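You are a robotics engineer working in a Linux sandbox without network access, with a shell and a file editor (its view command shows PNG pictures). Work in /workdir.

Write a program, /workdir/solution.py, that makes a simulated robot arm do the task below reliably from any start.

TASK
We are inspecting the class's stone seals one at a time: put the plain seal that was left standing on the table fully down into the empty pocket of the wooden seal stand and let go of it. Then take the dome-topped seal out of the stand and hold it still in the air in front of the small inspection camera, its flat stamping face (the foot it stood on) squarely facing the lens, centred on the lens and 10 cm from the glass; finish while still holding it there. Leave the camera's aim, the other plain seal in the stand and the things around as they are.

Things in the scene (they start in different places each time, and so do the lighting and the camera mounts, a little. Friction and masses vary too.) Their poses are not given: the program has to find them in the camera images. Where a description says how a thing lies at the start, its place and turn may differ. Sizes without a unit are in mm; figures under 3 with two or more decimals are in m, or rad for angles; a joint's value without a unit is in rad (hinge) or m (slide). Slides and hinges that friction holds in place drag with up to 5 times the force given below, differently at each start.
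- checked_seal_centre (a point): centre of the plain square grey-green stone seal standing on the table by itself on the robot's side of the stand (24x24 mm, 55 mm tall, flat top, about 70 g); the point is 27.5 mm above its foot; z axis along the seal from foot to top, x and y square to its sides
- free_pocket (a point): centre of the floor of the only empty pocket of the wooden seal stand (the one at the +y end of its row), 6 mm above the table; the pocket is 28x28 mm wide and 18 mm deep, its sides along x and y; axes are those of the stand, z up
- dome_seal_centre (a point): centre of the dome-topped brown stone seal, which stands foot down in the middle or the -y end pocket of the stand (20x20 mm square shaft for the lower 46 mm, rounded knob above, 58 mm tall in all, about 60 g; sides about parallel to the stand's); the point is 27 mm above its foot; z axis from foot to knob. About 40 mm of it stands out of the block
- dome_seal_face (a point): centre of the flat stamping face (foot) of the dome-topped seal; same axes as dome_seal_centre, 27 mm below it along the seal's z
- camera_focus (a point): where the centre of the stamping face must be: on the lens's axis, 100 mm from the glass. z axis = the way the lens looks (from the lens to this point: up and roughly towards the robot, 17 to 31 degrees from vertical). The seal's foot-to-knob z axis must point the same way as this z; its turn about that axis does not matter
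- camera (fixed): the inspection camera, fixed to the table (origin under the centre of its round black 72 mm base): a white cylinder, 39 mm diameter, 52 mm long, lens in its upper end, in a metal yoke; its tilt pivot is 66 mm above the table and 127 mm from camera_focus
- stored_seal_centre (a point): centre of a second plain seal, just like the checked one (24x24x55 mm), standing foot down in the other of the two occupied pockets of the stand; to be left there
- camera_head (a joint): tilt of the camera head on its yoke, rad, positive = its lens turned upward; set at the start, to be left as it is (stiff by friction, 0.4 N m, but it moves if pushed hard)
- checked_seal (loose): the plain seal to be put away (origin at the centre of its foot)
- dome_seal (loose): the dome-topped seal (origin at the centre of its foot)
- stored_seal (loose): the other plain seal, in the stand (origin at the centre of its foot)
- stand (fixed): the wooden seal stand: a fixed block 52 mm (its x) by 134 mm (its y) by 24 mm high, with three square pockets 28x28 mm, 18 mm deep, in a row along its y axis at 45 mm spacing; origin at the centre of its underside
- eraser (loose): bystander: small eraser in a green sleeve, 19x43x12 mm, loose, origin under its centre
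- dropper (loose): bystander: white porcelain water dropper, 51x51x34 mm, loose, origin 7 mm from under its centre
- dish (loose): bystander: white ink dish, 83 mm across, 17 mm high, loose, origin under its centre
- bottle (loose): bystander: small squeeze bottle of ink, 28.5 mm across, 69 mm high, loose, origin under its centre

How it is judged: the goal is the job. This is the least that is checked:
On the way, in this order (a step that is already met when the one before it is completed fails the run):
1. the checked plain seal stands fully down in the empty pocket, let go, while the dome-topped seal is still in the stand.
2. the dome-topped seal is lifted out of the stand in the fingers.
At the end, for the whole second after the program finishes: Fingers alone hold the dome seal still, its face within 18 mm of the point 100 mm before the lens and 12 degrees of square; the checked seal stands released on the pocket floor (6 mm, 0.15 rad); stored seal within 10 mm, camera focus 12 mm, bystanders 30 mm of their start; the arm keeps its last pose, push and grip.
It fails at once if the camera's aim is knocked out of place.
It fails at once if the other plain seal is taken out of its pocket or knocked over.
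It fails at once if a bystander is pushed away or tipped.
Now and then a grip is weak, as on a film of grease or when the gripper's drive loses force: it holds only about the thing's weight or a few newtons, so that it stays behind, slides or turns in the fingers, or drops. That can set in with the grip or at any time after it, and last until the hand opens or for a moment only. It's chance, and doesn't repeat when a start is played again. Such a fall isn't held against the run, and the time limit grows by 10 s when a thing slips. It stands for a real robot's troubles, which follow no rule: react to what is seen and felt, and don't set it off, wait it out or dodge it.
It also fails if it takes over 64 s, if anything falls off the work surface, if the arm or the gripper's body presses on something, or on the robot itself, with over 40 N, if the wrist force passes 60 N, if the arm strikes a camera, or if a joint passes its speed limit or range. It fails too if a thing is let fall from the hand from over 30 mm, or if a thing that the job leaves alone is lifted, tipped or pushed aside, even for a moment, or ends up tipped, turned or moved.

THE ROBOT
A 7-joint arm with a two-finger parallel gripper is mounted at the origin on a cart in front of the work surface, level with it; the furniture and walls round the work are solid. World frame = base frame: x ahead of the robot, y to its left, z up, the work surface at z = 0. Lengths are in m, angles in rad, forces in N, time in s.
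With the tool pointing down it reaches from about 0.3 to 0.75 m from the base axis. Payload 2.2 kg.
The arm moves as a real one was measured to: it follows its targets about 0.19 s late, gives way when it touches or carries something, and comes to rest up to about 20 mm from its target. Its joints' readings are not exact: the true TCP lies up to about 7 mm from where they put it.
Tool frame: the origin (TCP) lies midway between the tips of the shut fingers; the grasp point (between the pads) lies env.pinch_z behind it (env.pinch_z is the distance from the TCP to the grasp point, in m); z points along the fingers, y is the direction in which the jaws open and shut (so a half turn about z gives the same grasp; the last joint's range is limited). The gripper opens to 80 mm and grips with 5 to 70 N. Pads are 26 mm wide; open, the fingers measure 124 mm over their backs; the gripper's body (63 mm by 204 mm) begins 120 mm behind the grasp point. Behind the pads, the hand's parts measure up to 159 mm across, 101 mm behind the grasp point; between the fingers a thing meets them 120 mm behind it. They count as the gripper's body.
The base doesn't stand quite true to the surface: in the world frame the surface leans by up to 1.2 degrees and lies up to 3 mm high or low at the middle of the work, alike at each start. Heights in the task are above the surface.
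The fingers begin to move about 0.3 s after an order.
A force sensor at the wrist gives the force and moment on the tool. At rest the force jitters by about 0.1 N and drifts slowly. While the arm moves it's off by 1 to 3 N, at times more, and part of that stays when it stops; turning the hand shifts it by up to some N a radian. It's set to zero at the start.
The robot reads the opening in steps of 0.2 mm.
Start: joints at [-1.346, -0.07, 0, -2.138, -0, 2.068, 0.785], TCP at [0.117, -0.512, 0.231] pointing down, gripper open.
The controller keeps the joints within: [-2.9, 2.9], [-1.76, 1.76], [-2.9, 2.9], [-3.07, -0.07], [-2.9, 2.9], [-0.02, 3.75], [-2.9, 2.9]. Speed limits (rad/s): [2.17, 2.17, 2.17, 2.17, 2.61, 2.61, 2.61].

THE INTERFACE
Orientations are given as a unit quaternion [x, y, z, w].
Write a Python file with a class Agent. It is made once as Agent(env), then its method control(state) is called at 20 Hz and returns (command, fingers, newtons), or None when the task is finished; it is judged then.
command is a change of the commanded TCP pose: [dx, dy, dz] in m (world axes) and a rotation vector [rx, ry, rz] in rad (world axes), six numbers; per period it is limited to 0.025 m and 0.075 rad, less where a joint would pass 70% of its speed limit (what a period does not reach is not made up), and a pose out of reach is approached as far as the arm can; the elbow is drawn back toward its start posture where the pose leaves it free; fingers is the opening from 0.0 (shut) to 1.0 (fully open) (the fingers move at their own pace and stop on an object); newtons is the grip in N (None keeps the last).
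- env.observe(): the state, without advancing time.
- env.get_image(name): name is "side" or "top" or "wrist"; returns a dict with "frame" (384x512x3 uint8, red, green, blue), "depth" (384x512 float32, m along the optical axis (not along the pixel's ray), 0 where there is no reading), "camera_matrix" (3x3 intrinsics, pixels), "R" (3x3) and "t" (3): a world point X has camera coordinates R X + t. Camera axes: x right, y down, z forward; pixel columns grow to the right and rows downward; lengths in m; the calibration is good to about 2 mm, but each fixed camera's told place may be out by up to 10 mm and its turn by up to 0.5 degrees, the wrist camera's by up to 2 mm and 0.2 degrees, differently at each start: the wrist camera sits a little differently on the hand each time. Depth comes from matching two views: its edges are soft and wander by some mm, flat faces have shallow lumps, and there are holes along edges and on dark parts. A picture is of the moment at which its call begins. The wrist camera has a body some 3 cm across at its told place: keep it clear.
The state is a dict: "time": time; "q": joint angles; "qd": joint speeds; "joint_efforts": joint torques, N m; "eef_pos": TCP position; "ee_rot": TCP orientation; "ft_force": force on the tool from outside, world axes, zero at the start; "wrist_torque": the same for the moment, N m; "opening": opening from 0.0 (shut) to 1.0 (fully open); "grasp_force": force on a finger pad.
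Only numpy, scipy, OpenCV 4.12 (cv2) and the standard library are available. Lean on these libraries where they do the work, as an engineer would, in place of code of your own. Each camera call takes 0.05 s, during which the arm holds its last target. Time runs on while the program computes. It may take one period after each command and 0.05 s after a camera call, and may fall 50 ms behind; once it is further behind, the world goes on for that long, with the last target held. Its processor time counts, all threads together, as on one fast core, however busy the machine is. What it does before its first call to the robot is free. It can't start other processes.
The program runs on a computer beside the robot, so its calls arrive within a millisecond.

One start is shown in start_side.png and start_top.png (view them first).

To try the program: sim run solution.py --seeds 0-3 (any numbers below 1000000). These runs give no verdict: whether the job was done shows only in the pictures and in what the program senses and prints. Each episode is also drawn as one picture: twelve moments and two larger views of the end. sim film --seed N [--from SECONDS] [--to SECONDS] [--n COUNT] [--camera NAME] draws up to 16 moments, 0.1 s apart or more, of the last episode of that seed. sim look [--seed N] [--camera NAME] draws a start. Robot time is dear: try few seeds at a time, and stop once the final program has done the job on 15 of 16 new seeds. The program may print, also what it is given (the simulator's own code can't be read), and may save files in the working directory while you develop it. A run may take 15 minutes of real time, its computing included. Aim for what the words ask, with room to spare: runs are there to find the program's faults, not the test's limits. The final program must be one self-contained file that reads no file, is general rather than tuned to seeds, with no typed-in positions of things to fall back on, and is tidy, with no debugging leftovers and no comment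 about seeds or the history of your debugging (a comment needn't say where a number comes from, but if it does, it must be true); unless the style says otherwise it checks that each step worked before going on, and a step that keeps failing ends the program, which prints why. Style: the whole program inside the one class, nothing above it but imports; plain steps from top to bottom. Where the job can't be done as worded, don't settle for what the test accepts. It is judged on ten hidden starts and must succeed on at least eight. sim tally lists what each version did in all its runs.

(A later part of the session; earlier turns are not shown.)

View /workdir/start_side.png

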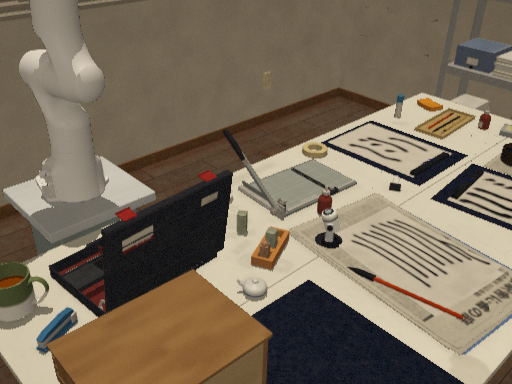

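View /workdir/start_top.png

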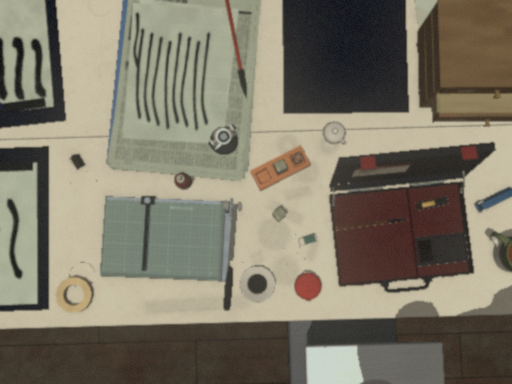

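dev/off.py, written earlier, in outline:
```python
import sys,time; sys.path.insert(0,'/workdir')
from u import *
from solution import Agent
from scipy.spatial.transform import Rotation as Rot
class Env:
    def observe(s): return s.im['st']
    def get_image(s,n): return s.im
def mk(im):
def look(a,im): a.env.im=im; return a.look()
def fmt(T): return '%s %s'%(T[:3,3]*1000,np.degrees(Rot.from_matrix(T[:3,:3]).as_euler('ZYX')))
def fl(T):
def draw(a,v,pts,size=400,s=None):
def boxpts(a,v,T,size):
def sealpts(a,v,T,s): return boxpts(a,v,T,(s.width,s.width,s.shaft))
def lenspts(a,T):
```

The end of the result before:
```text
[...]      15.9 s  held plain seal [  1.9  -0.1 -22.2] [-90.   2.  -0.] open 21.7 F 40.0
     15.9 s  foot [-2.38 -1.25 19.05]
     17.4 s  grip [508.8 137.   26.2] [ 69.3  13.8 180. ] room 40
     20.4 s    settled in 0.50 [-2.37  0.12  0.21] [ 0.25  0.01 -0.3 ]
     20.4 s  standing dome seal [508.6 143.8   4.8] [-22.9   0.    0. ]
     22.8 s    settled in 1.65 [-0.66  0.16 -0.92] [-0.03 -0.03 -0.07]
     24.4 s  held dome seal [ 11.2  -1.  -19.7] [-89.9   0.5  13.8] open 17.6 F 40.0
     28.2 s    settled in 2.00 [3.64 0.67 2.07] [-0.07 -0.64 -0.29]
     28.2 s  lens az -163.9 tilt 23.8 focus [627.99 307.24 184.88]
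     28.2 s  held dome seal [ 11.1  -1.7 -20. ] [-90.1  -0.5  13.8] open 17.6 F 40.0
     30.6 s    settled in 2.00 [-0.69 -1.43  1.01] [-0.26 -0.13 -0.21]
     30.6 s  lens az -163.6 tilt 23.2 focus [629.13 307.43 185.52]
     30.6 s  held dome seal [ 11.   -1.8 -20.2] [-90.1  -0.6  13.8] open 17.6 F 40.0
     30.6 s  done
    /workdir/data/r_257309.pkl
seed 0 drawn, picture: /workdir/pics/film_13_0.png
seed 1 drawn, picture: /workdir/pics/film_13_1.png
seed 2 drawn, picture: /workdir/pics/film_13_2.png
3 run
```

```bash
cd /workdir/dev; cat > tr.py <<'E'
from off import *
log,ims,ev,tab=pickle.load(open('../data/r_%s.pkl'%sys.argv[1],'rb'))
for st,g,tr,gap in log[::int(sys.argv[4]) if len(sys.argv)>4 else 2]:
    if float(sys.argv[2])<=st['time']<=float(sys.argv[3]):
        e=(Rot.from_quat(st['ee_rot'])*Rot.from_matrix(g[:3,:3]).inv()).as_rotvec()
        print('%.2f'%st['time'],(g[:3,3]*1000).round(1),'e',((st['eef_pos']-g[:3,3])*1000).round(1),np.degrees(e).round(1),'trim',(tr[:3]*1000).round(1),np.degrees(tr[3:]).round(1),'F',st['ft_force'].round(1),'%.1f %.1f'%(st['opening']*80,st['grasp_force']))
E
python3 tr.py 253826 5.5 11.3; echo; python3 tr.py 249662 9.2 17.3
```

View /workdir/pics/film_13_1.png

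```text
5.50 [406.9 240.7 125. ] e [ 0.  -6.1 53.7] [ 0.   0.6 -3.1] trim [-13.5  -1.1   2.5] [0.8 0.6 0.7] F [-2.2 -3.7  0.1] 50.1 0.0
5.60 [403.8 242.1 110.2] e [-3.1 -5.  45.5] [ 0.3  0.8 -2.7] trim [-13.5  -1.1   2.5] [0.8 0.6 0.7] F [-1.1 -1.9  0.5] 50.1 0.0
5.70 [401.7 243.2 100. ] e [-6.5 -3.6 35.6] [ 0.5  1.  -2.3] trim [-13.5  -1.1   2.5] [0.8 0.6 0.7] F [-0.5 -3.2  0.4] 50.1 0.0
5.80 [400.6 243.7  94.8] e [-10.   -2.1  24.3] [ 0.7  1.2 -1.7] trim [-13.5  -1.1   2.5] [0.8 0.6 0.7] F [ 0.1 -2.7 -0.3] 50.1 0.0
5.90 [400.4 243.8  94.1] e [-13.2  -0.5  12.8] [ 0.9  1.4 -1.1] trim [-13.5  -1.1   2.5] [0.8 0.6 0.7] F [-0.7 -4.2  0.3] 50.1 0.0
6.00 [400.4 243.8  94.1] e [-15.1   0.7   5.3] [ 1.   1.6 -0.7] trim [-8.2 -1.3  0.6] [0.5 0.1 0.9] F [ 0.1 -1.6 -0.2] 50.1 0.0
6.10 [400.4 243.8  94.1] e [-15.    1.2   2.3] [ 1.1  1.6 -0.5] trim [-2.9 -1.6 -0.3] [ 0.1 -0.5  1.1] F [-0.6 -1.7 -0.4] 50.1 0.0
6.20 [400.4 243.8  94.1] e [-12.1   0.5   1.4] [ 1.   1.1 -0.1] trim [ 1.6 -1.9 -0.9] [-0.2 -0.9  1.2] F [-0.6 -2.5  0.2] 50.1 0.0
6.30 [400.4 243.8  94.1] e [-8.5 -1.2  0.7] [0.7 0.5 0.4] trim [ 5.  -1.7 -1.2] [-0.5 -1.2  1.1] F [-1.3 -3.1 -0. ] 50.1 0.0
6.40 [400.4 243.8  94.1] e [-5.3 -2.9 -0.1] [0.4 0.1 0.9] trim [ 7.1 -0.8 -1.2] [-0.7 -1.2  0.9] F [-0.7 -2.5 -0.6] 50.1 0.0
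6.50 [400.4 243.8  94.1] e [-2.6 -3.9 -0.7] [ 0.2 -0.2  1.2] trim [ 8.2  0.5 -1. ] [-0.8 -1.2  0.5] F [-1.4 -2.8 -0.4] 50.1 0.0
6.60 [400.4 243.8  94.1] e [-0.3 -3.5 -0.9] [ 0.  -0.3  1.1] trim [ 8.5  1.8 -0.7] [-0.8 -1.1  0.1] F [-0.9 -2.9 -0.3] 50.1 0.0
6.70 [400.4 243.8  94.1] e [ 1.7 -1.9 -0.8] [ 0.  -0.4  0.9] trim [ 8.1  2.6 -0.4] [-0.8 -0.9 -0.3] F [ 0.5 -2.3  0.3] 50.1 0.0
6.85 [400.5 243.9  91.3] e [3.3 0.8 1.9] [ 0.1 -0.5  0.5] trim [ 7.1  2.6 -0.1] [-0.8 -0.8 -0.5] F [-0.1 -2.4  0.1] 50.1 0.0
6.95 [400.6 244.4  83.4] e [3.5 1.6 9.6] [ 0.1 -0.5  0.6] trim [5.8 1.9 0.3] [-0.9 -0.6 -0.6] F [-0.8 -2.1  0.4] 50.1 0.0
7.05 [400.8 245.1  71.8] e [ 2.6  1.1 20. ] [ 0.1 -0.3  0.8] trim [5.2 1.5 0.4] [-0.9 -0.5 -0.6] F [-0.6 -2.8  0.6] 50.1 0.0
7.15 [401.  245.9  58.4] e [ 1.2 -0.1 29.7] [-0.1 -0.   1. ] trim [5.2 1.5 0.4] [-0.9 -0.5 -0.6] F [-0.4 -1.8  1.7] 50.1 0.0
7.25 [401.2 246.6  45.6] e [ 1.6 -0.4 35.4] [-0.1  0.   1. ] trim [5.2 1.5 0.4] [-0.9 -0.5 -0.6] F [-0.9 -2.  -0.5] 50.1 0.0
7.35 [401.4 247.2  35.7] e [ 2.5 -0.  34.6] [-0.1  0.   0.9] trim [5.2 1.5 0.4] [-0.9 -0.5 -0.6] F [ 0.4 -2.8  1.2] 50.1 0.0
7.45 [401.5 247.5  30.2] e [ 3.1  0.5 26.9] [-0.2  0.1  0.6] trim [5.2 1.5 0.4] [-0.9 -0.5 -0.6] F [-1.1 -1.  -0.2] 50.1 0.0
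7.55 [401.5 247.6  29.5] e [ 2.9  0.9 14.8] [-0.3  0.3  0.2] trim [5.2 1.5 0.4] [-0.9 -0.5 -0.6] F [ 0.5 -1.9 -0.9] 50.1 0.0
7.65 [401.5 247.6  29.5] e [2.1 1.  4.9] [-0.3  0.5 -0.1] trim [ 4.4  1.1 -1.5] [-0.8 -0.7 -0.6] F [-1.3 -2.8 -1.1] 50.1 0.0
7.75 [401.5 247.6  29.5] e [ 1.5  1.  -0.3] [-0.3  0.6 -0.2] trim [ 3.8  0.8 -1.7] [-0.7 -0.9 -0.5] F [-1.1 -2.1 -0.5] 50.1 0.0
7.85 [401.5 247.6  29.5] e [ 2.1  1.5 -2. ] [-0.3  0.5 -0.2] trim [ 3.2  0.3 -1.1] [-0.6 -1.1 -0.4] F [-0.2 -2.3 -0.2] 50.1 0.0
7.95 [401.5 247.6  29.5] e [ 3.1  2.1 -1.9] [-0.2  0.3 -0.2] trim [ 2.2 -0.4 -0.4] [-0.5 -1.2 -0.3] F [-0.6 -2.2 -0.1] 50.1 0.0
8.05 [401.5 247.6  29.5] e [ 3.9  2.6 -1.8] [-0.1  0.1 -0.2] trim [ 0.9 -1.2  0.2] [-0.4 -1.3 -0.3] F [-0.4 -2.1 -0.2] 50.1 0.0
8.15 [401.5 247.6  29.5] e [ 3.9  2.6 -2.2] [-0.1  0.  -0.2] trim [-0.5 -2.2  1. ] [-0.4 -1.3 -0.2] F [-0.7 -2.4 -0. ] 50.1 0.0
8.25 [401.5 247.6  29.5] e [ 3.3  2.1 -3. ] [-0.1 -0.  -0.1] trim [-1.7 -2.9  1.9] [-0.4 -1.3 -0.2] F [-0.5 -2.8  0.2] 50.1 0.0
8.35 [401.5 247.6  29.5] e [ 2.4  1.5 -3.9] [-0.1 -0.  -0.1] trim [-2.6 -3.5  3.2] [-0.4 -1.3 -0.1] F [-1.1 -3.1  0.5] 50.1 0.0
8.45 [401.5 247.6  29.5] e [ 1.6  0.8 -4.3] [-0.2  0.  -0.1] trim [-3.3 -3.9  4.7] [-0.3 -1.3 -0.1] F [-1.1 -2.5  0.2] 50.1 0.0
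8.55 [401.5 247.6  29.5] e [ 1.1  0.1 -3.8] [-0.2 -0.  -0.1] trim [-3.7 -4.   6.1] [-0.2 -1.3 -0. ] F [-0.5 -2.5 -0.3] 50.1 0.0
8.65 [401.5 247.6  29.5] e [ 0.9 -0.3 -2.6] [-0.2 -0.1 -0.1] trim [-4.  -3.9  7.1] [-0.1 -1.2  0. ] F [-0.7 -3.4 -0.6] 50.1 0.0
8.75 [401.5 247.6  29.5] e [ 1.  -0.5 -1. ] [-0.2 -0.3 -0.1] trim [-4.3 -3.7  7.6] [-0.1 -1.1  0.1] F [-0.1 -2.2  0. ] 50.1 0.0
8.85 [401.5 247.6  29.5] e [ 1.1 -0.7  0.4] [-0.2 -0.4 -0.1] trim [-4.7 -3.5  7.6] [-0.  -1.   0.1] F [-1.  -2.1 -0.5] 50.1 0.0
8.95 [401.5 247.6  29.5] e [ 1.1 -0.8  1.4] [-0.1 -0.5 -0.1] trim [-5.1 -3.2  7.2] [ 0.  -0.8  0.2] F [-1.3 -2.7 -0.2] 50.1 0.0
9.05 [401.5 247.6  29.5] e [ 1.1 -0.9  1.8] [-0.2 -0.6 -0.1] trim [-5.5 -2.9  6.6] [ 0.1 -0.6  0.2] F [-1.  -2.8 -0. ] 50.1 0.0
9.15 [401.5 247.6  29.5] e [ 1.  -1.   1.7] [-0.2 -0.6 -0.1] trim [-5.8 -2.6  6. ] [ 0.2 -0.4  0.2] F [-0.7 -2.6 -0. ] 50.1 0.0
9.25 [401.5 247.6  29.5] e [ 0.9 -1.2  1.6] [-0.2 -0.6 -0.1] trim [-6.1 -2.2  5.5] [ 0.2 -0.2  0.3] F [-0.8 -2.6  0. ] 50.1 0.0
9.35 [401.5 247.6  29.5] e [ 0.8 -1.4  1.5] [-0.2 -0.6 -0.1] trim [-6.4 -1.7  4.9] [ 0.3 -0.   0.3] F [-0.6 -2.6 -0. ] 50.1 0.0
9.45 [401.5 247.6  29.5] e [ 0.9 -1.5  1.5] [-0.2 -0.6 -0.1] trim [-6.7 -1.2  4.4] [0.4 0.2 0.3] F [-0.7 -2.5  0.1] 50.1 0.0
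9.55 [401.5 247.6  29.5] e [ 0.9 -1.5  1.5] [-0.2 -0.6 -0. ] trim [-6.9 -1.   4.1] [0.4 0.3 0.3] F [-0.6 -2.6 -0.2] 50.1 0.0
9.65 [401.5 247.6  29.5] e [ 0.7 -1.2  1.5] [-0.1 -0.5  0. ] trim [-6.9 -1.   4.1] [0.4 0.3 0.3] F [-0.5 -2.9  0. ] 50.1 0.0
9.75 [401.5 247.6  29.5] e [ 0.6 -1.1  1.5] [-0.1 -0.5  0. ] trim [-6.9 -1.   4.1] [0.4 0.3 0.3] F [-0.8 -2.9 -0.1] 50.1 0.0
9.85 [401.5 247.6  29.5] e [ 0.6 -1.1  1.4] [-0.1 -0.5  0.1] trim [-6.9 -1.   4.1] [0.4 0.3 0.3] F [-0.6 -2.8  0.1] 50.1 0.0
9.95 [401.5 247.6  29.5] e [ 0.6 -1.1  1.4] [-0.1 -0.5  0.1] trim [-6.9 -1.   4.1] [0.4 0.3 0.3] F [-0.7 -2.8  0.1] 43.9 0.0
10.05 [401.5 247.6  29.5] e [ 0.5 -1.   1.4] [-0.1 -0.5  0.1] trim [-6.9 -1.   4.1] [0.4 0.3 0.3] F [-0.7 -2.8 -0.1] 34.4 0.0
10.15 [401.5 247.6  29.5] e [ 0.5 -1.   1.4] [-0.1 -0.5  0.1] trim [-6.9 -1.   4.1] [0.4 0.3 0.3] F [-0.6 -2.5  0.4] 24.5 0.2
10.25 [401.5 247.6  29.5] e [ 0.5 -1.   1.4] [-0.1 -0.5  0.1] trim [-6.9 -1.   4.1] [0.4 0.3 0.3] F [-0.8 -2.9  0.5] 21.7 40.0
10.35 [401.5 247.6  30.1] e [ 0.5 -1.   0.8] [-0.1 -0.4  0.1] trim [-7.  -0.8  3.9] [0.4 0.4 0.3] F [-0.7 -3.   1. ] 21.7 40.0
10.45 [401.7 247.5  35. ] e [ 0.3 -0.9 -4.1] [-0.1 -0.4  0.1] trim [-7.1 -0.4  3.4] [0.5 0.5 0.3] F [-0.5 -2.7  0. ] 23.5 3.9
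10.55 [401.9 247.3  43.3] e [  0.   -0.7 -12.5] [-0.  -0.3  0. ] trim [-7.3 -0.1  3.1] [0.5 0.7 0.3] F [-0.3 -2.8  0.2] 23.5 3.4
10.65 [402.2 247.1  53. ] e [ -0.4  -0.6 -21.9] [ 0.  -0.1 -0. ] trim [-7.3 -0.1  3.1] [0.5 0.7 0.3] F [-0.1 -3.  -0.3] 23.5 3.4
10.75 [402.4 247.   61.4] e [ -1.4  -1.  -27.8] [-0.   0.1 -0. ] trim [-7.3 -0.1  3.1] [0.5 0.7 0.3] F [-0.8 -3.4 -0.2] 23.5 3.4
10.85 [402.6 246.9  66.2] e [ -1.5  -1.4 -26.2] [-0.1  0.2 -0.1] trim [-7.3 -0.1  3.1] [0.5 0.7 0.3] F [-1.3 -3.4 -1.4] 23.4 3.4
10.95 [402.6 246.9  66.9] e [ -1.1  -1.5 -18. ] [-0.2  0.1 -0. ] trim [-7.3 -0.1  3.1] [0.5 0.7 0.3] F [ 0.4 -3.2 -0.7] 23.2 3.4
11.05 [402.6 246.9  66.9] e [-0.7 -1.4 -9.9] [-0.1 -0.1 -0. ] trim [-7.   0.5  6.6] [0.5 0.7 0.3] F [ 0.7 -2.3  0.1] 21.3 3.4
11.15 [402.5 246.7  68.2] e [-0.2 -1.  -5.7] [-0.1 -0.3 -0.2] trim [-6.9  0.9  8.6] [0.6 0.8 0.3] F [-1.3 -2.4 -0.2] 4.7 0.0
11.30 [401.8 245.7  77.5] e [  0.3   0.2 -10.8] [-0.1 -0.5 -1. ] trim [-6.7  1.3  8.8] [0.6 0.9 0.3] F [-1.2 -2.9  0.1] 0.4 0.0

9.25 [498.2 214.8  29.7] e [ 1.   0.7 -1.9] [ 0.   0.2 -0.1] trim [-3.7  2.3  7.4] [0.5 0.9 0.3] F [-0.9  1.3  0.2] 50.1 0.0
9.35 [498.2 214.8  29.7] e [ 1.3  0.7 -1.4] [ 0.1  0.1 -0.1] trim [-3.7  2.3  7.4] [0.5 0.9 0.3] F [-1.4  1.1  0.2] 50.1 0.0
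9.45 [498.2 214.8  29.7] e [ 1.5  0.8 -1. ] [ 0.1  0.1 -0. ] trim [-3.7  2.3  7.4] [0.5 0.9 0.3] F [-1.4  1.4  0.1] 50.1 0.0
9.55 [498.2 214.8  29.7] e [ 1.5  0.9 -0.8] [ 0.1  0.1 -0. ] trim [-3.7  2.3  7.4] [0.5 0.9 0.3] F [-1.1  1.4  0.1] 43.9 0.0
9.65 [498.2 214.8  29.7] e [ 1.5  0.9 -0.9] [ 0.1  0.1 -0. ] trim [-3.7  2.3  7.4] [0.5 0.9 0.3] F [-1.2  1.2  0.1] 34.4 0.0
9.75 [498.2 214.8  29.7] e [ 1.5  0.9 -0.9] [ 0.1  0.1 -0. ] trim [-3.7  2.3  7.4] [0.5 0.9 0.3] F [-1.6  1.2  0.5] 24.5 0.1
9.85 [498.2 214.8  29.7] e [ 1.5  0.9 -0.9] [ 0.1  0.1 -0. ] trim [-3.7  2.3  7.4] [0.5 0.9 0.3] F [-1.4  1.3  0.2] 21.9 39.9
9.95 [498.2 214.8  30.3] e [ 1.4  0.9 -1.5] [ 0.1  0.1 -0. ] trim [-4.   2.2  7.5] [0.5 0.9 0.3] F [-1.5  1.2 -0.1] 22.0 22.3
10.05 [498.5 214.9  34.9] e [ 1.2  0.7 -6.1] [0.1 0.1 0. ] trim [-4.5  1.9  7.9] [0.5 0.8 0.3] F [-1.3  1.4  0.1] 23.4 6.0
10.15 [498.9 215.2  42.7] e [  0.7   0.4 -13.7] [ 0.   0.1 -0. ] trim [-5.   1.6  8.2] [0.5 0.8 0.3] F [-1.2  1.2 -0.2] 23.4 5.9
10.25 [499.4 215.5  51.8] e [ -0.2  -0.3 -21.1] [-0.1  0.1 -0. ] trim [-5.   1.6  8.2] [0.5 0.8 0.3] F [-1.   1.2 -0.7] 23.4 5.9
10.35 [499.8 215.8  59.7] e [ -0.8  -0.9 -23.9] [-0.1  0.2 -0. ] trim [-5.   1.6  8.2] [0.5 0.8 0.3] F [-0.7  0.6 -0.7] 23.4 5.9
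10.45 [500.  215.9  64.2] e [ -0.4  -0.9 -20.2] [-0.2  0.2 -0. ] trim [-5.   1.6  8.2] [0.5 0.8 0.3] F [-1.2  1.2  0.8] 23.4 5.9
10.55 [500.1 215.9  64.8] e [  0.5  -0.7 -11.3] [-0.2  0.1 -0. ] trim [-5.   1.6  8.2] [0.5 0.8 0.3] F [-1.3  0.1 -1.2] 23.4 5.9
10.65 [500.1 215.9  64.8] e [ 1.2 -0.4 -3.5] [-0.1 -0.  -0.1] trim [-5.4  1.7  9.6] [0.5 0.8 0.3] F [-0.8  1.  -0.5] 23.4 5.9
10.75 [500.5 216.   64.8] e [ 0.8 -0.3  0.7] [-0.1 -0.1 -0.2] trim [-5.8  1.8  9.6] [0.6 0.8 0.4] F [-1.   1.3 -0.5] 23.4 5.9
10.90 [503.4 216.3  64.8] e [-2.6 -0.4  2.2] [-0.1 -0.1 -1.4] trim [-6.1  1.8  8.9] [0.6 0.9 0.4] F [-0.7  1.4 -0.1] 23.4 5.9
11.00 [509.2 217.   64.7] e [-8.5 -1.1  2.2] [-0.1 -0.1 -3.6] trim [-6.2  1.8  8.5] [0.6 0.9 0.4] F [-1.   0.9 -0.5] 23.4 5.9
11.10 [517.4 217.9  64.7] e [-16.4  -2.3   2.4] [-0.1 -0.1 -6.1] trim [-6.2  1.8  8.5] [0.6 0.9 0.4] F [-1.5  1.2 -0.6] 23.4 5.9
11.20 [527.4 219.   64.6] e [-24.8  -3.7   3.8] [-0.1 -0.2 -8.4] trim [-6.2  1.8  8.5] [0.6 0.9 0.4] F [-2.1  1.3 -0.1] 23.4 5.9
11.30 [538.8 220.3  64.6] e [-31.8  -4.4   6.4] [ -0.1  -0.3 -10.3] trim [-6.2  1.8  8.5] [0.6 0.9 0.4] F [-2.4  1.9 -0.1] 23.4 5.9
11.40 [550.7 221.7  64.5] e [-36.5  -4.1   8.8] [ -0.   -0.3 -11.5] trim [-6.2  1.8  8.5] [0.6 0.9 0.4] F [-0.9  0.6 -2.2] 23.4 5.9
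11.50 [562.5 223.   64.4] e [-38.8  -3.9  10.2] [  0.1  -0.4 -12.2] trim [-6.2  1.8  8.5] [0.6 0.9 0.4] F [-2.   0.6 -1. ] 23.4 5.9
11.60 [573.3 224.2  64.4] e [-38.6  -4.3  10.6] [  0.2  -0.3 -12.1] trim [-6.2  1.8  8.5] [0.6 0.9 0.4] F [-3.4  1.1 -0.8] 23.4 5.9
11.70 [582.5 225.2  64.3] e [-36.3  -4.6  10.4] [  0.3  -0.2 -11.2] trim [-6.2  1.8  8.5] [0.6 0.9 0.4] F [-2.2  0.8 -2.3] 23.4 5.9
11.80 [589.5 226.   64.3] e [-32.4  -3.9   9.7] [ 0.4 -0.1 -9.7] trim [-6.2  1.8  8.5] [0.6 0.9 0.4] F [-0.6  1.7 -0.2] 23.4 5.9
11.90 [593.9 226.5  64.2] e [-27.   -2.7   8.9] [ 0.6  0.1 -7.6] trim [-6.2  1.8  8.5] [0.6 0.9 0.4] F [-1.4  1.5  1.5] 23.4 5.9
12.00 [595.4 226.7  64.2] e [-20.3  -1.1   8.1] [ 0.8  0.2 -5. ] trim [-6.2  1.8  8.5] [0.6 0.9 0.4] F [ 0.3 -0.5 -1.2] 23.4 5.9
12.10 [595.4 226.7  64.2] e [-14.2   0.2   7.2] [ 0.9  0.3 -2.7] trim [-6.2  1.8  8.5] [0.6 0.9 0.4] F [ 0.5  1.5 -1.9] 23.4 5.9
12.20 [595.4 226.7  64.2] e [-10.5   1.2   6.3] [ 0.9  0.3 -1.5] trim [-2.3  1.5  6.2] [0.3 0.8 0.9] F [-1.   1.1  0. ] 23.4 5.9
12.30 [595.4 226.7  64.2] e [-8.7  1.9  5.6] [ 1.   0.4 -0.9] trim [0.9 0.8 4.2] [-0.1  0.6  1.3] F [-1.   0.5  0.1] 23.4 5.9
12.40 [595.4 226.7  64.2] e [-6.9  2.6  4.8] [ 1.   0.4 -0.4] trim [3.5 0.  2.5] [-0.4  0.5  1.5] F [-1.2  0.1  0.3] 23.4 5.9
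12.50 [595.4 226.7  64.2] e [-4.8  3.3  3.5] [ 1.   0.4 -0.1] trim [ 5.3 -1.1  1.1] [-0.7  0.3  1.6] F [-1.9  0.8  0.7] 23.4 5.9
12.60 [595.4 226.7  64.2] e [-2.4  3.4  1.8] [0.9 0.3 0.2] trim [ 6.4 -2.3  0.3] [-1.   0.2  1.5] F [-1.3  1.3  0.2] 23.4 5.9
12.70 [595.4 226.7  64.2] e [-0.4  2.8 -0.2] [0.7 0.3 0.3] trim [ 6.7 -3.3  0.2] [-1.3  0.1  1.4] F [-1.7  0.8  0.8] 23.4 5.9
12.80 [595.4 226.7  64.2] e [ 1.3  1.4 -1.8] [0.4 0.3 0.4] trim [ 6.4 -4.   0.7] [-1.5  0.   1.3] F [-1.3  0.5 -0.5] 23.4 5.9
12.90 [595.4 226.7  64.2] e [ 2.4  0.1 -2.7] [0.2 0.2 0.4] trim [ 5.6 -4.1  1.6] [-1.6 -0.1  1.1] F [-0.2  0.8 -0.6] 23.4 5.9
13.00 [595.4 226.7  64.2] e [ 2.8 -0.7 -2.8] [0.1 0.1 0.5] trim [ 4.7 -3.9  2.6] [-1.6 -0.1  1. ] F [-1.   0.2 -0.2] 23.4 5.9
13.10 [595.4 226.7  64.2] e [ 2.9 -0.5 -2.7] [-0.   0.1  0.5] trim [ 3.7 -3.7  3.5] [-1.6 -0.2  0.8] F [-1.2  0.8 -0.3] 23.4 5.9
13.20 [595.4 226.7  64.2] e [ 2.7 -0.2 -2.8] [-0.1  0.1  0.6] trim [ 2.7 -3.6  4.5] [-1.6 -0.2  0.6] F [-1.4  0.5 -0.1] 23.4 5.9
13.30 [595.4 226.7  64.2] e [ 2.6  0.2 -2.8] [-0.2  0.   0.7] trim [ 1.8 -3.6  5.5] [-1.5 -0.2  0.3] F [-1.   1.  -0.2] 23.4 5.9
13.40 [595.4 226.7  64.2] e [ 2.5  0.3 -2.8] [-0.2  0.   0.7] trim [ 0.9 -3.8  6.4] [-1.4 -0.2  0.1] F [-1.1  0.6 -0.2] 23.4 5.9
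13.50 [595.4 226.7  64.2] e [ 2.6  0.1 -2.9] [-0.3  0.   0.7] trim [ 0.  -3.8  7.4] [-1.3 -0.2 -0.2] F [-1.3  0.8 -0.2] 23.4 5.9
13.60 [595.4 226.7  64.2] e [ 2.7 -0.3 -2.8] [-0.3 -0.   0.7] trim [-0.9 -3.8  8.4] [-1.2 -0.2 -0.4] F [-1.2  0.4 -0.5] 23.4 5.9
13.70 [595.4 226.7  64.2] e [ 3.1 -0.7 -2.4] [-0.4 -0.1  0.6] trim [-2.  -3.5  9.3] [-1.1 -0.2 -0.6] F [-1.2  0.5 -1. ] 23.4 5.9
13.80 [595.4 226.7  64.2] e [ 3.6 -0.9 -1.4] [-0.4 -0.2  0.4] trim [-3.2 -3.2  9.9] [-1.  -0.1 -0.8] F [-0.8  0.2 -0.9] 23.4 5.9
13.90 [595.4 226.7  64.2] e [ 4.1 -0.8 -0.2] [-0.4 -0.3  0.3] trim [-4.6 -3.  10.1] [-0.8 -0.1 -0.9] F [-1.   0.7 -0.7] 23.4 5.9
14.00 [595.4 226.7  64.2] e [ 4.3 -0.6  0.8] [-0.4 -0.3  0.2] trim [-6.1 -2.7  9.9] [-0.7  0.1 -1. ] F [-1.2  0.6 -0.7] 23.4 5.9
14.15 [594.9 226.4  61.7] e [ 4.6 -0.1  4.3] [-0.3 -0.4  0. ] trim [-7.5 -2.6  9.3] [-0.6  0.2 -1. ] F [-0.9  0.8 -0.5] 23.4 5.9
14.25 [594.2 225.9  57.5] e [5.1 0.4 8.5] [-0.1 -0.3 -0. ] trim [-8.9 -2.5  8.7] [-0.4  0.3 -1. ] F [-1.   0.7  0.1] 23.4 5.9
14.35 [594.  225.8  56.8] e [3.7 0.1 7.9] [-0.2 -0.2 -0. ] trim [-10.   -2.3   7.8] [-0.3  0.4 -1.1] F [-1.2  0.6  0.1] 23.4 5.9
14.45 [594.  225.8  56.8] e [ 0.6 -1.   5.2] [-0.3  0.1 -0. ] trim [-10.4  -2.    6.3] [-0.2  0.3 -1.1] F [-2.1  1.7 -1.1] 23.4 5.9
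14.55 [594.  225.8  56.8] e [-2.4 -1.9  2.7] [-0.5  0.5  0. ] trim [-9.8 -1.4  5.2] [-0.   0.2 -1.1] F [-1.6  1.1 -0.8] 23.4 5.9
14.65 [594.  225.8  56.8] e [-4.3 -2.5  1.1] [-0.5  0.7  0. ] trim [-8.4 -0.6  4.7] [ 0.1 -0.  -1.1] F [-1.2  0.6 -0.5] 23.4 5.9
14.75 [594.  225.8  56.8] e [-5.2 -2.8  0.4] [-0.6  0.8  0. ] trim [-6.7  0.4  4.5] [ 0.3 -0.3 -1.1] F [-0.9  0.6 -0.7] 23.4 5.9
14.85 [594.  225.8  56.8] e [-4.9 -2.9  0.3] [-0.6  0.7  0. ] trim [-4.9  1.4  4.4] [ 0.5 -0.5 -1.1] F [-1.2  0.9 -0.1] 23.4 5.9
14.95 [594.  225.8  56.8] e [-3.6 -2.4  0.6] [-0.5  0.5  0. ] trim [-3.5  2.3  4.2] [ 0.7 -0.7 -1.1] F [-1.8  0.5 -0.8] 23.4 5.9
15.05 [594.  225.8  56.8] e [-2.2 -1.7  1. ] [-0.3  0.2 -0. ] trim [-2.6  3.   3.9] [ 0.9 -0.8 -1.1] F [-1.3  0.6 -0.4] 23.4 5.9
15.15 [594.  225.8  56.8] e [-1.  -1.   1.3] [-0.2 -0.  -0.1] trim [-2.2  3.4  3.5] [ 0.9 -0.8 -1.1] F [-1.4 -0.1 -0.4] 23.4 5.9
15.25 [594.  225.8  56.8] e [-0.3 -0.4  1.5] [-0.1 -0.1 -0.1] trim [-2.   3.6  3. ] [ 1.  -0.8 -1. ] F [-1.3  0.5 -0.9] 23.4 5.9
15.35 [594.  225.8  56.8] e [-0.  -0.   1.5] [ 0.  -0.2 -0.2] trim [-2.   3.6  2.5] [ 1.  -0.7 -1. ] F [-1.1  0.4 -0.7] 23.4 5.9
15.45 [594.  225.8  56.8] e [-0.1  0.1  1.5] [ 0.  -0.2 -0.2] trim [-2.   3.6  1.9] [ 1.  -0.7 -0.9] F [-1.3  0.4 -0.6] 23.4 5.9
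15.55 [594.  225.8  56.8] e [-0.2  0.1  1.4] [ 0.1 -0.2 -0.2] trim [-1.9  3.5  1.4] [ 0.9 -0.6 -0.8] F [-1.3  0.5 -0.7] 23.4 5.9
15.65 [594.  225.8  56.8] e [-0.4  0.1  1.3] [ 0.1 -0.1 -0.3] trim [-1.8  3.5  1. ] [ 0.9 -0.5 -0.7] F [-1.4  0.4 -0.9] 23.4 5.9
15.75 [594.  225.8  56.8] e [-0.5  0.   1.1] [ 0.  -0.1 -0.3] trim [-1.7  3.5  0.6] [ 0.9 -0.5 -0.6] F [-1.4  0.6 -1. ] 23.4 5.9
15.85 [594.  225.8  56.8] e [-0.5 -0.1  1.1] [ 0.  -0.1 -0.3] trim [-1.5  3.5  0.2] [ 0.9 -0.5 -0.5] F [-1.4  0.5 -0.6] 23.4 5.9
15.95 [594.  225.8  56.8] e [-0.6 -0.1  0.9] [ 0.  -0.1 -0.3] trim [-1.3  3.5 -0.1] [ 0.9 -0.4 -0.5] F [-1.4  0.4 -0.6] 23.4 5.9
16.05 [594.  225.8  56.8] e [-0.7 -0.2  0.5] [-0.  -0.1 -0.3] trim [-1.1  3.6 -0.3] [ 0.9 -0.4 -0.4] F [-1.7  0.4 -0.8] 23.4 5.9
16.15 [594.  225.8  56.8] e [-0.9 -0.3  0. ] [-0.  -0.1 -0.3] trim [-0.8  3.7 -0.4] [ 0.9 -0.4 -0.3] F [-1.5  0.4 -0.6] 23.4 5.9
16.25 [594.  225.8  56.8] e [-1.1 -0.4 -0.4] [-0.1 -0.  -0.3] trim [-0.4  3.8 -0.3] [ 0.9 -0.3 -0.2] F [-1.6  0.5 -0.7] 23.4 5.9
16.35 [594.  225.8  55.8] e [-1.1 -0.4  0.4] [-0.1 -0.  -0.3] trim [-0.   4.  -0.1] [ 0.9 -0.3 -0.1] F [-1.6  0.4 -0.6] 23.4 5.9
16.45 [594.  225.8  53.8] e [-1.1 -0.4  2.3] [-0.1  0.  -0.3] trim [0.4 4.1 0.2] [ 0.9 -0.3 -0. ] F [-1.4  0.4 -0.5] 23.4 5.9
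16.55 [594.  225.8  51.8] e [-1.3 -0.4  4. ] [-0.1  0.  -0.3] trim [0.9 4.3 0.3] [ 1.  -0.4  0.1] F [-1.6  0.5 -0.5] 23.4 5.9
16.65 [594.  225.8  49.8] e [-1.5 -0.5  5.1] [-0.1  0.1 -0.3] trim [1.4 4.4 0. ] [ 1.  -0.4  0.2] F [-1.6  0.5 -0.1] 23.4 5.9
16.75 [593.9 225.8  47.8] e [-1.5 -0.4  5.4] [-0.1  0.1 -0.3] trim [ 1.9  4.6 -0.4] [ 1.  -0.4  0.3] F [-1.8  0.8  0.1] 23.4 5.9
16.85 [593.9 225.8  45.8] e [-1.1 -0.3  5.4] [-0.1  0.1 -0.2] trim [ 2.4  4.7 -0.9] [ 1.1 -0.5  0.4] F [-1.2  0.5  0.2] 23.4 5.9
16.95 [594.  225.8  50.3] e [-0.7 -0.3 -0. ] [-0.   0.  -0.2] trim [ 2.4  4.7 -0.9] [ 1.1 -0.5  0.4] F [-2.   0.2  4.1] 21.5 40.0
17.05 [594.  225.8  50.3] e [-0.6 -0.2  0. ] [-0.   0.  -0.1] trim [ 2.4  4.7 -0.9] [ 1.1 -0.5  0.4] F [-2.3  0.2  3.3] 21.5 40.0
17.15 [594.  225.8  50.3] e [-0.6 -0.2 -0. ] [-0.   0.  -0.1] trim [ 2.4  4.7 -0.9] [ 1.1 -0.5  0.4] F [-2.3  0.3  3.4] 21.5 40.0
17.30 [594.  225.8  50.3] e [-0.6 -0.3  0. ] [-0.   0.  -0.1] trim [ 2.4  4.7 -0.9] [ 1.1 -0.5  0.4] F [-2.5  0.3  3.5] 21.5 40.0
```

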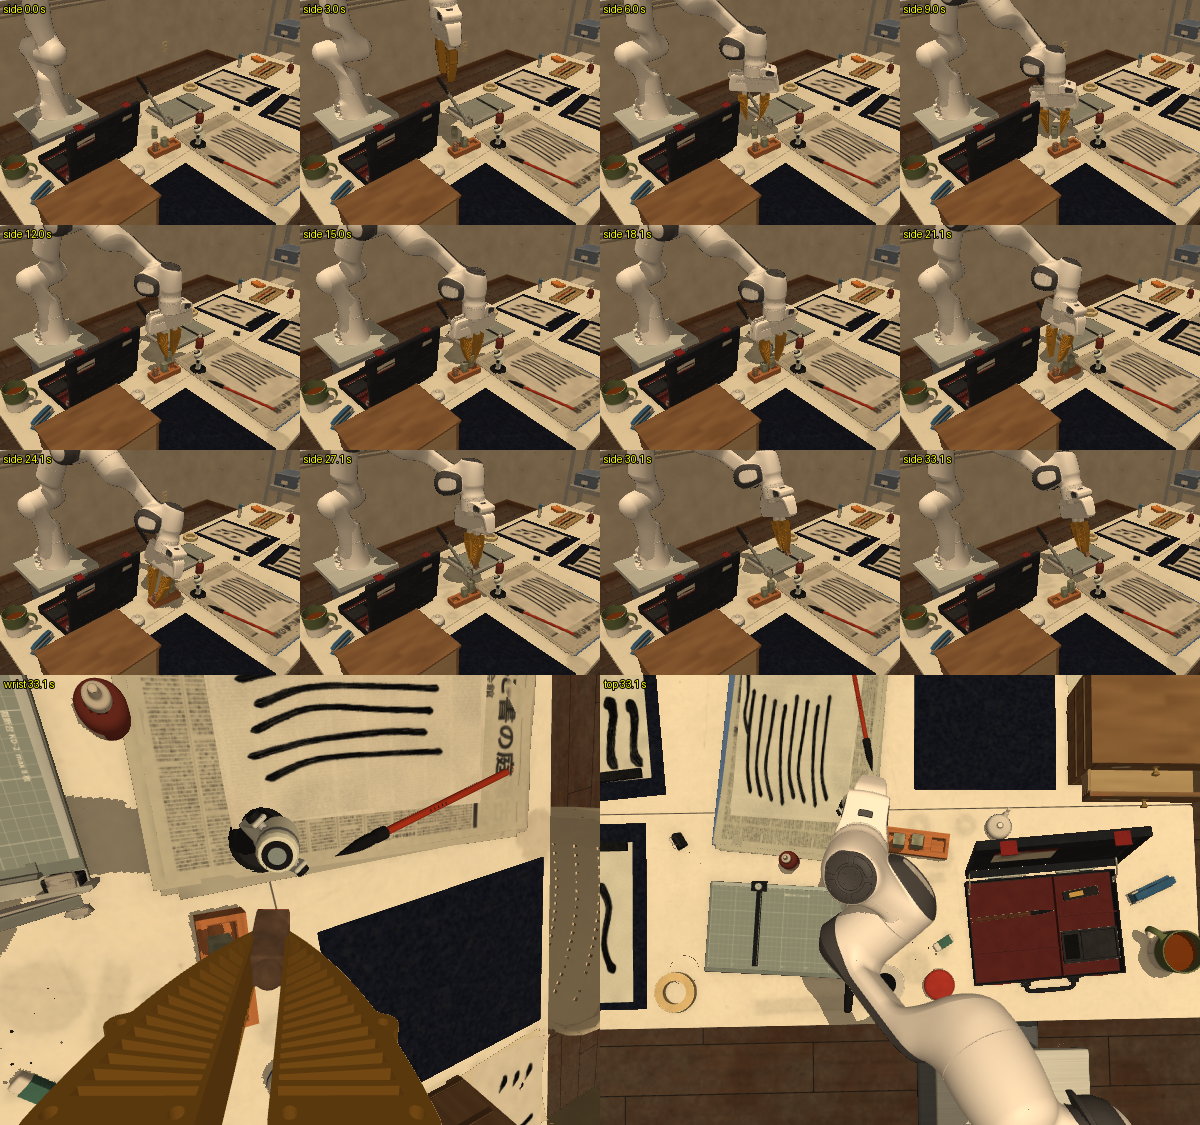

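```bash
cd /workdir; cat > dev/ctl.py <<'E'

import pickle
Base=Agent
class Agent(Base):
    def command(self, goal=None, trim=True):
        P,I,B,W=self.v
        goal = self.goals[-1] if goal is None else self.table @ goal
        due = self.goals[-4]
        pace = self.offset(self.goals[0], self.goals[-1]) / (5 * self.PERIOD)
        h=self.hand(); error = self.offset(h, due)*[1,1,1,W,W,W]
        slow=np.linalg.norm(pace[:3]) < 0.035 and np.linalg.norm(pace[3:]) < 0.1
        if slow:
            self.trim += I * self.PERIOD * np.clip(error,[-.003]*3+[-.02]*3,[.003]*3+[.02]*3)
            closing=(abs(self.last[:3])-abs(error[:3]))/self.PERIOD
            self.trim[:3] += B*self.PERIOD*np.clip(error[:3]/.001,-1,1)*(closing<.002)
        else: self.trim*=.8
        self.last=error
        self.goals.append(goal)
        step = self.offset(self.sent, self.moved(goal, self.trim+P*np.clip(error,-.01,.01)))
        step /= max(1.0, np.linalg.norm(step[:3]) / 0.025, np.linalg.norm(step[3:]) / 0.075)
        self.sent = self.moved(self.sent, step)
        self.e.append(self.offset(due,h)[:3]*1000)
        return step, 1.0, 20
    def job(s):
        np.set_printoptions(precision=1,suppress=True,linewidth=200)
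        s.v=(0,0,0,0);s.e=[];s.last=np.zeros(6)
        k=int(abs(s.env.get_image('top')['t'][0])*1e6)
        yield from s.swing(s.pose([.5,.22,.35],yaw=1.57,roll=np.pi))
        A=s.pose([.43,.22,.17],yaw=1.9 if k==253826 else 1.0,roll=np.pi);B=s.pose([.56,.26,.17] if k==253826 else [.5,.28,.17],yaw=1.45,roll=np.pi)
        for v in [(0,2,0,0),(.7,2.5,0,0),(.7,2.5,0,1),(1.2,4,0,0),(1.2,4,0,.5),(.7,2,.008,0),(1.2,3,.008,0),(1.7,5,0,0)]:
            s.v=v
            yield from s.move(A,.3); yield from s.move(B,.15); s.e=[]
            yield from s.wait(1.5)
            print(v);print('  hover',*s.e[5::4]);s.e=[]
            C=s.pose([-.002,.002,-.010])@B
            yield from s.move(C); yield from s.wait(1.0);print('  shift',*s.e[5::4]);s.e=[]
            for i in range(28): yield s.command(s.shifted(C,-.001*i))
            print('  lower',*s.e[3::4],np.degrees(s.offset(C,s.hand())[3:]))
E
cat solution.py dev/ctl.py > dev/ctlrun.py; sim run dev/ctlrun.py --seeds 0-1
```

```text
seed 0: ran (54.9 s)
  peaks (forces smoothed over 0.04 s; joint_speed as a share of its limit): {'wrist_N': 3.48, 'joint_speed': 0.44}
  printed:
    (0, 2, 0, 0)
      hover [-2.2  1.6 -3.4] [-0.3  1.9 -2.4] [ 1.   0.9 -0.9] [ 1.6 -0.1 -0.8] [ 1.7 -0.5 -1. ] [ 1.7 -0.6 -1.1] [ 1.6 -0.6 -1.3]
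      shift [ 1.9 -0.7  1. ] [ 2.  -0.7  6.2] [ 0.9 -0.6  2.6] [ 0.7 -0.9  1.6] [ 0.6 -0.8  1.3] [ 0.4 -0.8  0.8]
      lower [ 0.2 -0.7  0.4] [-0.6 -1.   1.6] [-1.7 -1.4  1.5] [-1.4 -1.1  0.7] [-0.7 -0.7  0.1] [-0.2 -0.4 -0.1] [ 0.2 -0.2 -0.1] [-0.6  0.3  1.1]
    (0.7, 2.5, 0, 0)
      hover [ 3.1 -1.4 -2. ] [ 2.4 -1.6 -2.4] [ 1.8 -0.9 -2.5] [ 1.4 -0.1 -2.1] [ 1.5 -0.1 -1.7] [ 1.3 -0.  -1.7] [ 1.   0.1 -1.3]
      shift [1.2 0.  1.9] [ 0.4 -0.7  7.2] [-2.3 -1.9  0.6] [-2.5 -2.  -0.6] [-2.  -1.5  0.1] [-1.5 -1.   0.7]
      lower [-1.5 -0.9  0.8] [-2.  -1.1  2.2] [-1.5 -0.7  1.2] [-0.6 -0.2 -0.4] [-0.   0.1  0.6] [0.8 0.5 1.6] [1.7 1.1 0.8] [-0.7  0.2  1.1]
    (0.7, 2.5, 0, 1)
      hover [ 3.2 -1.8 -2.3] [ 1.1 -1.7 -2.5] [ 0.8 -0.9 -0.9] [ 1.  -0.6 -0.4] [ 0.4 -0.6 -0.5] [ 0.3 -0.4 -0.5] [ 0.2 -0.3 -0.5]
      shift [ 0.6 -0.7  2. ] [ 0.8 -2.3  5. ] [-0.2 -1.  -0.8] [ 1.3  0.1 -0.7] [ 1.6  0.2 -0.6] [ 1.8  0.3 -0.7]
      lower [ 1.8  0.4 -1.4] [ 1.4  0.5 -0. ] [0.3 0.  0.5] [-0.9 -0.5  0.9] [-1.6 -0.8  2.4] [-2.1 -0.9  2.9] [-1.4 -0.6  1.2] [0. 0. 0.]
    (1.2, 4, 0, 0)
      hover [ 1.9 -0.8 -4.1] [ 2.5 -0.4 -0.9] [ 2.2  0.5 -0.5] [ 2.   0.8 -0.5] [ 1.8  0.7 -0.6] [ 1.6  0.6 -0.5] [1.4 0.5 0.2]
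      shift [-0.3 -0.6  1. ] [-3.7 -2.4  3.7] [-4.  -2.3 -1.1] [-2.2 -1.3 -1.2] [0.8 0.6 2.3] [0.4 0.4 0.4]
      lower [ 0.1  0.3 -0.5] [0.  0.2 2.2] [-0.4  0.   1.8] [-0.1  0.1 -2.1] [0.  0.2 0.4] [0.4 0.4 2.6] [-0.4 -0.  -1.8] [-0.3  0.5  0.8]
    (1.2, 4, 0, 0.5)
      hover [ 1.4 -0.9 -5.3] [ 2.6 -0.3 -0.7] [2.9 0.  0.4] [2.1 0.4 0.2] [1.8 0.4 0. ] [ 1.3  0.2 -0.6] [ 1.2  0.2 -0.7]
      shift [ 0.5 -0.2  0.9] [-3.3 -2.4  3.1] [-2.  -1.2 -0.6] [-1.4 -0.9 -1.1] [-1.2 -0.8 -1. ] [-0.8 -0.6 -0.9]
      lower [-0.5 -0.5 -0.7] [-0.1 -0.2  2.4] [1.1 0.5 4.3] [ 0.7  0.3 -1. ] [ 0.1  0.  -0.3] [1.  0.4 3.3] [-0.4 -0.3 -0. ] [-0.1  0.   0. ]
    (0.7, 2, 0.008, 0)
      hover [ 2.   0.5 -2.2] [ 1.3  0.2 -2.4] [ 1.3  0.2 -1.5] [ 1.3  0.2 -1.1] [ 0.9  0.  -0.4] [ 0.7 -0.1  1.1] [ 0.7 -0.   1.2]
      shift [-1.2 -1.5  1.1] [-4.1 -3.1  3.7] [-4.6 -2.4 -1.2] [-2.9 -1.6 -1.6] [ 0.2 -0.1  1.7] [-0.2 -0.2  0.4]
      lower [-0.6 -0.2 -1.1] [-0.7 -0.2  1.6] [-0.7 -0.2  2. ] [ 0.6  0.3 -1.6] [ 0.8  0.4 -0.8] [1.2 0.6 2.9] [1.4 0.7 1.5] [-0.2  0.4  0.8]
    (1.2, 3, 0.008, 0)
      hover [ 2.1 -0.5 -3.8] [ 1.7 -0.6 -2. ] [1.6 0.9 0. ] [1.2 1.5 0. ] [ 1.1  1.5 -0.1] [-0.1  0.8 -0.6] [-0.5  0.1  0.4]
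      shift [-0.7 -1.   2.2] [-3.6 -4.5  3.7] [-3.9 -2.5 -3.6] [1.6 0.6 0.1] [3.1 1.3 1.8] [-0.8 -0.5 -2.5]
      lower [-0.4 -0.4 -2.1] [0.5 0.1 1.9] [-0.5 -0.4  4.5] [-1.6 -0.9 -0.1] [-1.1 -0.7 -1.8] [-0.8 -0.5  2.3] [0.8 0.4 1.8] [-0.2  0.4  0.8]
    (1.7, 5, 0, 0)
      hover [4.  3.1 1.9] [ 2.9 -1.5  0.4] [-3.7 -3.5 -7.2] [5.7 2.7 7.3] [-2.2 -1.  -4.3] [-2.  -0.9 -4.6] [6.6 3.2 9.7]
      shift [-5.5 -3.3 -8.9] [ 7.2  0.9 14.1] [-5.9 -1.9 -9.4] [-0.8  0.7 -4.1] [ 6.9  4.3 10.1] [ -8.6  -3.6 -15.7]
      lower [3.6 1.9 3.9] [3.6 1.9 6.7] [-10.2  -4.7 -14.2] [ 6.9  3.5 12. ] [-1.5 -0.6  0.2] [ -7.4  -3.4 -10.8] [ 9.6  4.7 14.5] [ 0.3 -0.7  0.8]
seed 1: ran (52.7 s)
  peaks (forces smoothed over 0.04 s; joint_speed as a share of its limit): {'wrist_N': 1.55, 'joint_speed': 0.36}
  printed:
    (0, 2, 0, 0)
      hover [-2.7  2.1 -3.3] [-0.7  2.4 -3.2] [ 0.7  1.5 -1.8] [ 1.5  0.5 -1.4] [ 1.8 -0.  -1.5] [ 1.7 -0.1 -1.5] [ 1.6 -0.1 -1.5]
      shift [ 1.9 -0.3  0.9] [ 2.  -0.2  6.9] [0.8 0.2 3.7] [ 0.5 -0.2  2.5] [ 0.2 -0.6  1.8] [-0.2 -0.8  1. ]
      lower [-0.4 -0.9  0.5] [-1.2 -1.2  1.5] [-1.7 -1.3  1.4] [-1.2 -0.9  0.5] [-0.5 -0.5 -0. ] [-0.1 -0.2 -0.2] [ 0.2 -0.  -0.1] [-0.4  0.4 -0.4]
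    (0.7, 2.5, 0, 0)
      hover [ 3.2 -1.3 -4.1] [ 3.4 -0.7 -2.1] [ 2.5  0.2 -2.2] [ 2.   0.4 -2.3] [ 1.7  0.3 -2. ] [ 1.2  0.4 -0.9] [ 1.   0.6 -0.3]
      shift [1.2 0.4 2.2] [-1.  -1.3  6.2] [-3.4 -2.3  0.6] [-3.5 -2.5 -0.4] [-2.6 -1.7  0.8] [-2.1 -1.2  1.1]
      lower [-1.8 -1.2  0.1] [-1.2 -0.8  1.4] [-0.3 -0.1  1.2] [0.6 0.4 0.2] [1.3 0.7 0.8] [1.9 1.3 1.6] [1.9 1.2 0.7] [-0.8  0.2 -0.3]
    (0.7, 2.5, 0, 1)
      hover [ 3.5 -1.2 -4.4] [ 3.4 -1.4 -2.3] [ 2.2 -1.5 -2.6] [ 1.8 -0.8 -2.3] [ 1.7 -0.4 -1.7] [ 1.4 -0.2 -1.3] [ 1.1 -0.1 -0.7]
      shift [ 1.4 -0.4  2.1] [ 0.3 -1.7  7.3] [-2.1 -2.   1. ] [-0.2 -0.8  0.6] [-0.  -0.7  0.7] [ 0.3 -0.5  0.8]
      lower [ 0.5 -0.2  0.8] [ 0.2 -0.3  2.3] [-0.7 -0.8  1.9] [-0.5 -0.6  0.5] [ 0.1 -0.2  0.4] [ 0.1 -0.2  0.6] [-0.1 -0.3  0.4] [-0.  -0.   0.2]
    (1.2, 4, 0, 0)
      hover [4.  1.  0.2] [ 2.6  0.8 -0.7] [ 1.5  0.3 -1.9] [ 1.4  0.3 -1.9] [ 1.2  0.2 -1.4] [ 0.8  0.2 -0.1] [0.8 0.3 0.2]
      shift [ 0.1 -0.4  1.6] [-3.7 -2.8  3.9] [-3.9 -2.  -1.8] [-1.4 -0.6 -1. ] [1.4 1.  2. ] [0.8 0.6 0.9]
      lower [0.1 0.3 0.2] [-0.2  0.1  2.3] [-1.  -0.4  0.9] [-0.5 -0.1 -1.7] [-0.3  0.1  0.9] [0.4 0.5 2. ] [-0.4  0.  -2.4] [-0.3  0.5 -0.6]
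    (1.2, 4, 0, 0.5)
      hover [ 4.7  1.2 -0.1] [ 2.9  0.9 -1. ] [ 1.9  0.4 -1.9] [ 1.6  0.2 -1.8] [ 1.1  0.1 -0.6] [0.8 0.3 0.2] [0.7 0.3 0.1]
      shift [-0.1 -0.6  1.5] [-3.7 -3.   3.9] [-1.6 -1.  -1. ] [-1.2 -0.8 -2. ] [-0.8 -0.5 -1.6] [ 0.  -0.1 -0.7]
      lower [ 0.  -0.1 -0.7] [0.2 0.  2.3] [0.9 0.4 5. ] [-0.6 -0.4  0.1] [-0.5 -0.3 -0.2] [0.6 0.2 3.5] [0.3 0.2 0.1] [-0.   0.   0.2]
    (0.7, 2, 0.008, 0)
      hover [ 2.5 -0.1 -4.1] [ 2.6  0.3 -2.2] [ 1.7  0.7 -2.4] [ 1.2  0.4 -1.6] [0.9 0.2 0.2] [0.8 0.2 0.4] [0.8 0.2 0.4]
      shift [-0.5 -1.1  1. ] [-4.  -3.3  3.9] [-4.6 -2.7  0. ] [-3.6 -2.1 -1.4] [-0.4 -0.3  1.5] [-0.5 -0.3  0.9]
      lower [-1.  -0.6 -1.1] [-0.8 -0.4  1.1] [0.4 0.3 2. ] [ 1.5  1.  -0.9] [1.6 1.  0.1] [1.2 0.8 2.5] [-0.9 -0.4 -0.1] [-0.3  0.5 -0.6]
    (1.2, 3, 0.008, 0)
      hover [4.2 0.8 0.3] [ 2.2  0.8 -1.1] [ 0.7 -0.  -2.6] [ 0.8 -0.  -1.4] [ 0.5 -0.2  0.6] [ 0.5 -0.1  0.6] [-0.2  0.2  0.2]
      shift [-0.5 -0.7  1.8] [-2.5 -3.1  4.7] [-3.1 -1.  -4. ] [ 1.   1.4 -1.1] [3.7 3.  1.8] [-0.7  0.2 -3. ]
      lower [-0.3  0.  -2.2] [0.4 0.4 1.9] [-1.  -0.5  4.2] [-2.  -1.2  0.2] [-1.2 -0.8 -1.8] [-1.  -0.6  2.1] [0.7 0.3 1.9] [-0.2  0.3 -0.6]
    (1.7, 5, 0, 0)
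      hover [3.6 0.8 1.2] [-0.2 -0.  -2.4] [-0.4 -0.1 -2.5] [ 1.4  1.  -0.2] [ 1.3  0.9 -0.2] [ 1.1  0.8 -0.3] [ 1.   0.7 -0.4]
      shift [ 0.6 -0.3  1.3] [-2.7 -4.   3.4] [-3.7 -0.8 -3.1] [1.2 2.1 0.1] [2.9 1.7 1.3] [-2.1 -1.2 -4.1]
      lower [1.9 1.1 0.7] [1.3 0.8 3.2] [-4.7 -2.6 -1.2] [-2.1 -1.1  3. ] [0.6 0.4 1.7] [ 0.3  0.2 -3.4] [0.1 0.2 0.4] [-0.3  0.6 -0.6]
seed 0 drawn, picture: /workdir/pics/film_15_0.png
seed 1 drawn, picture: /workdir/pics/film_15_1.png
2 run
```

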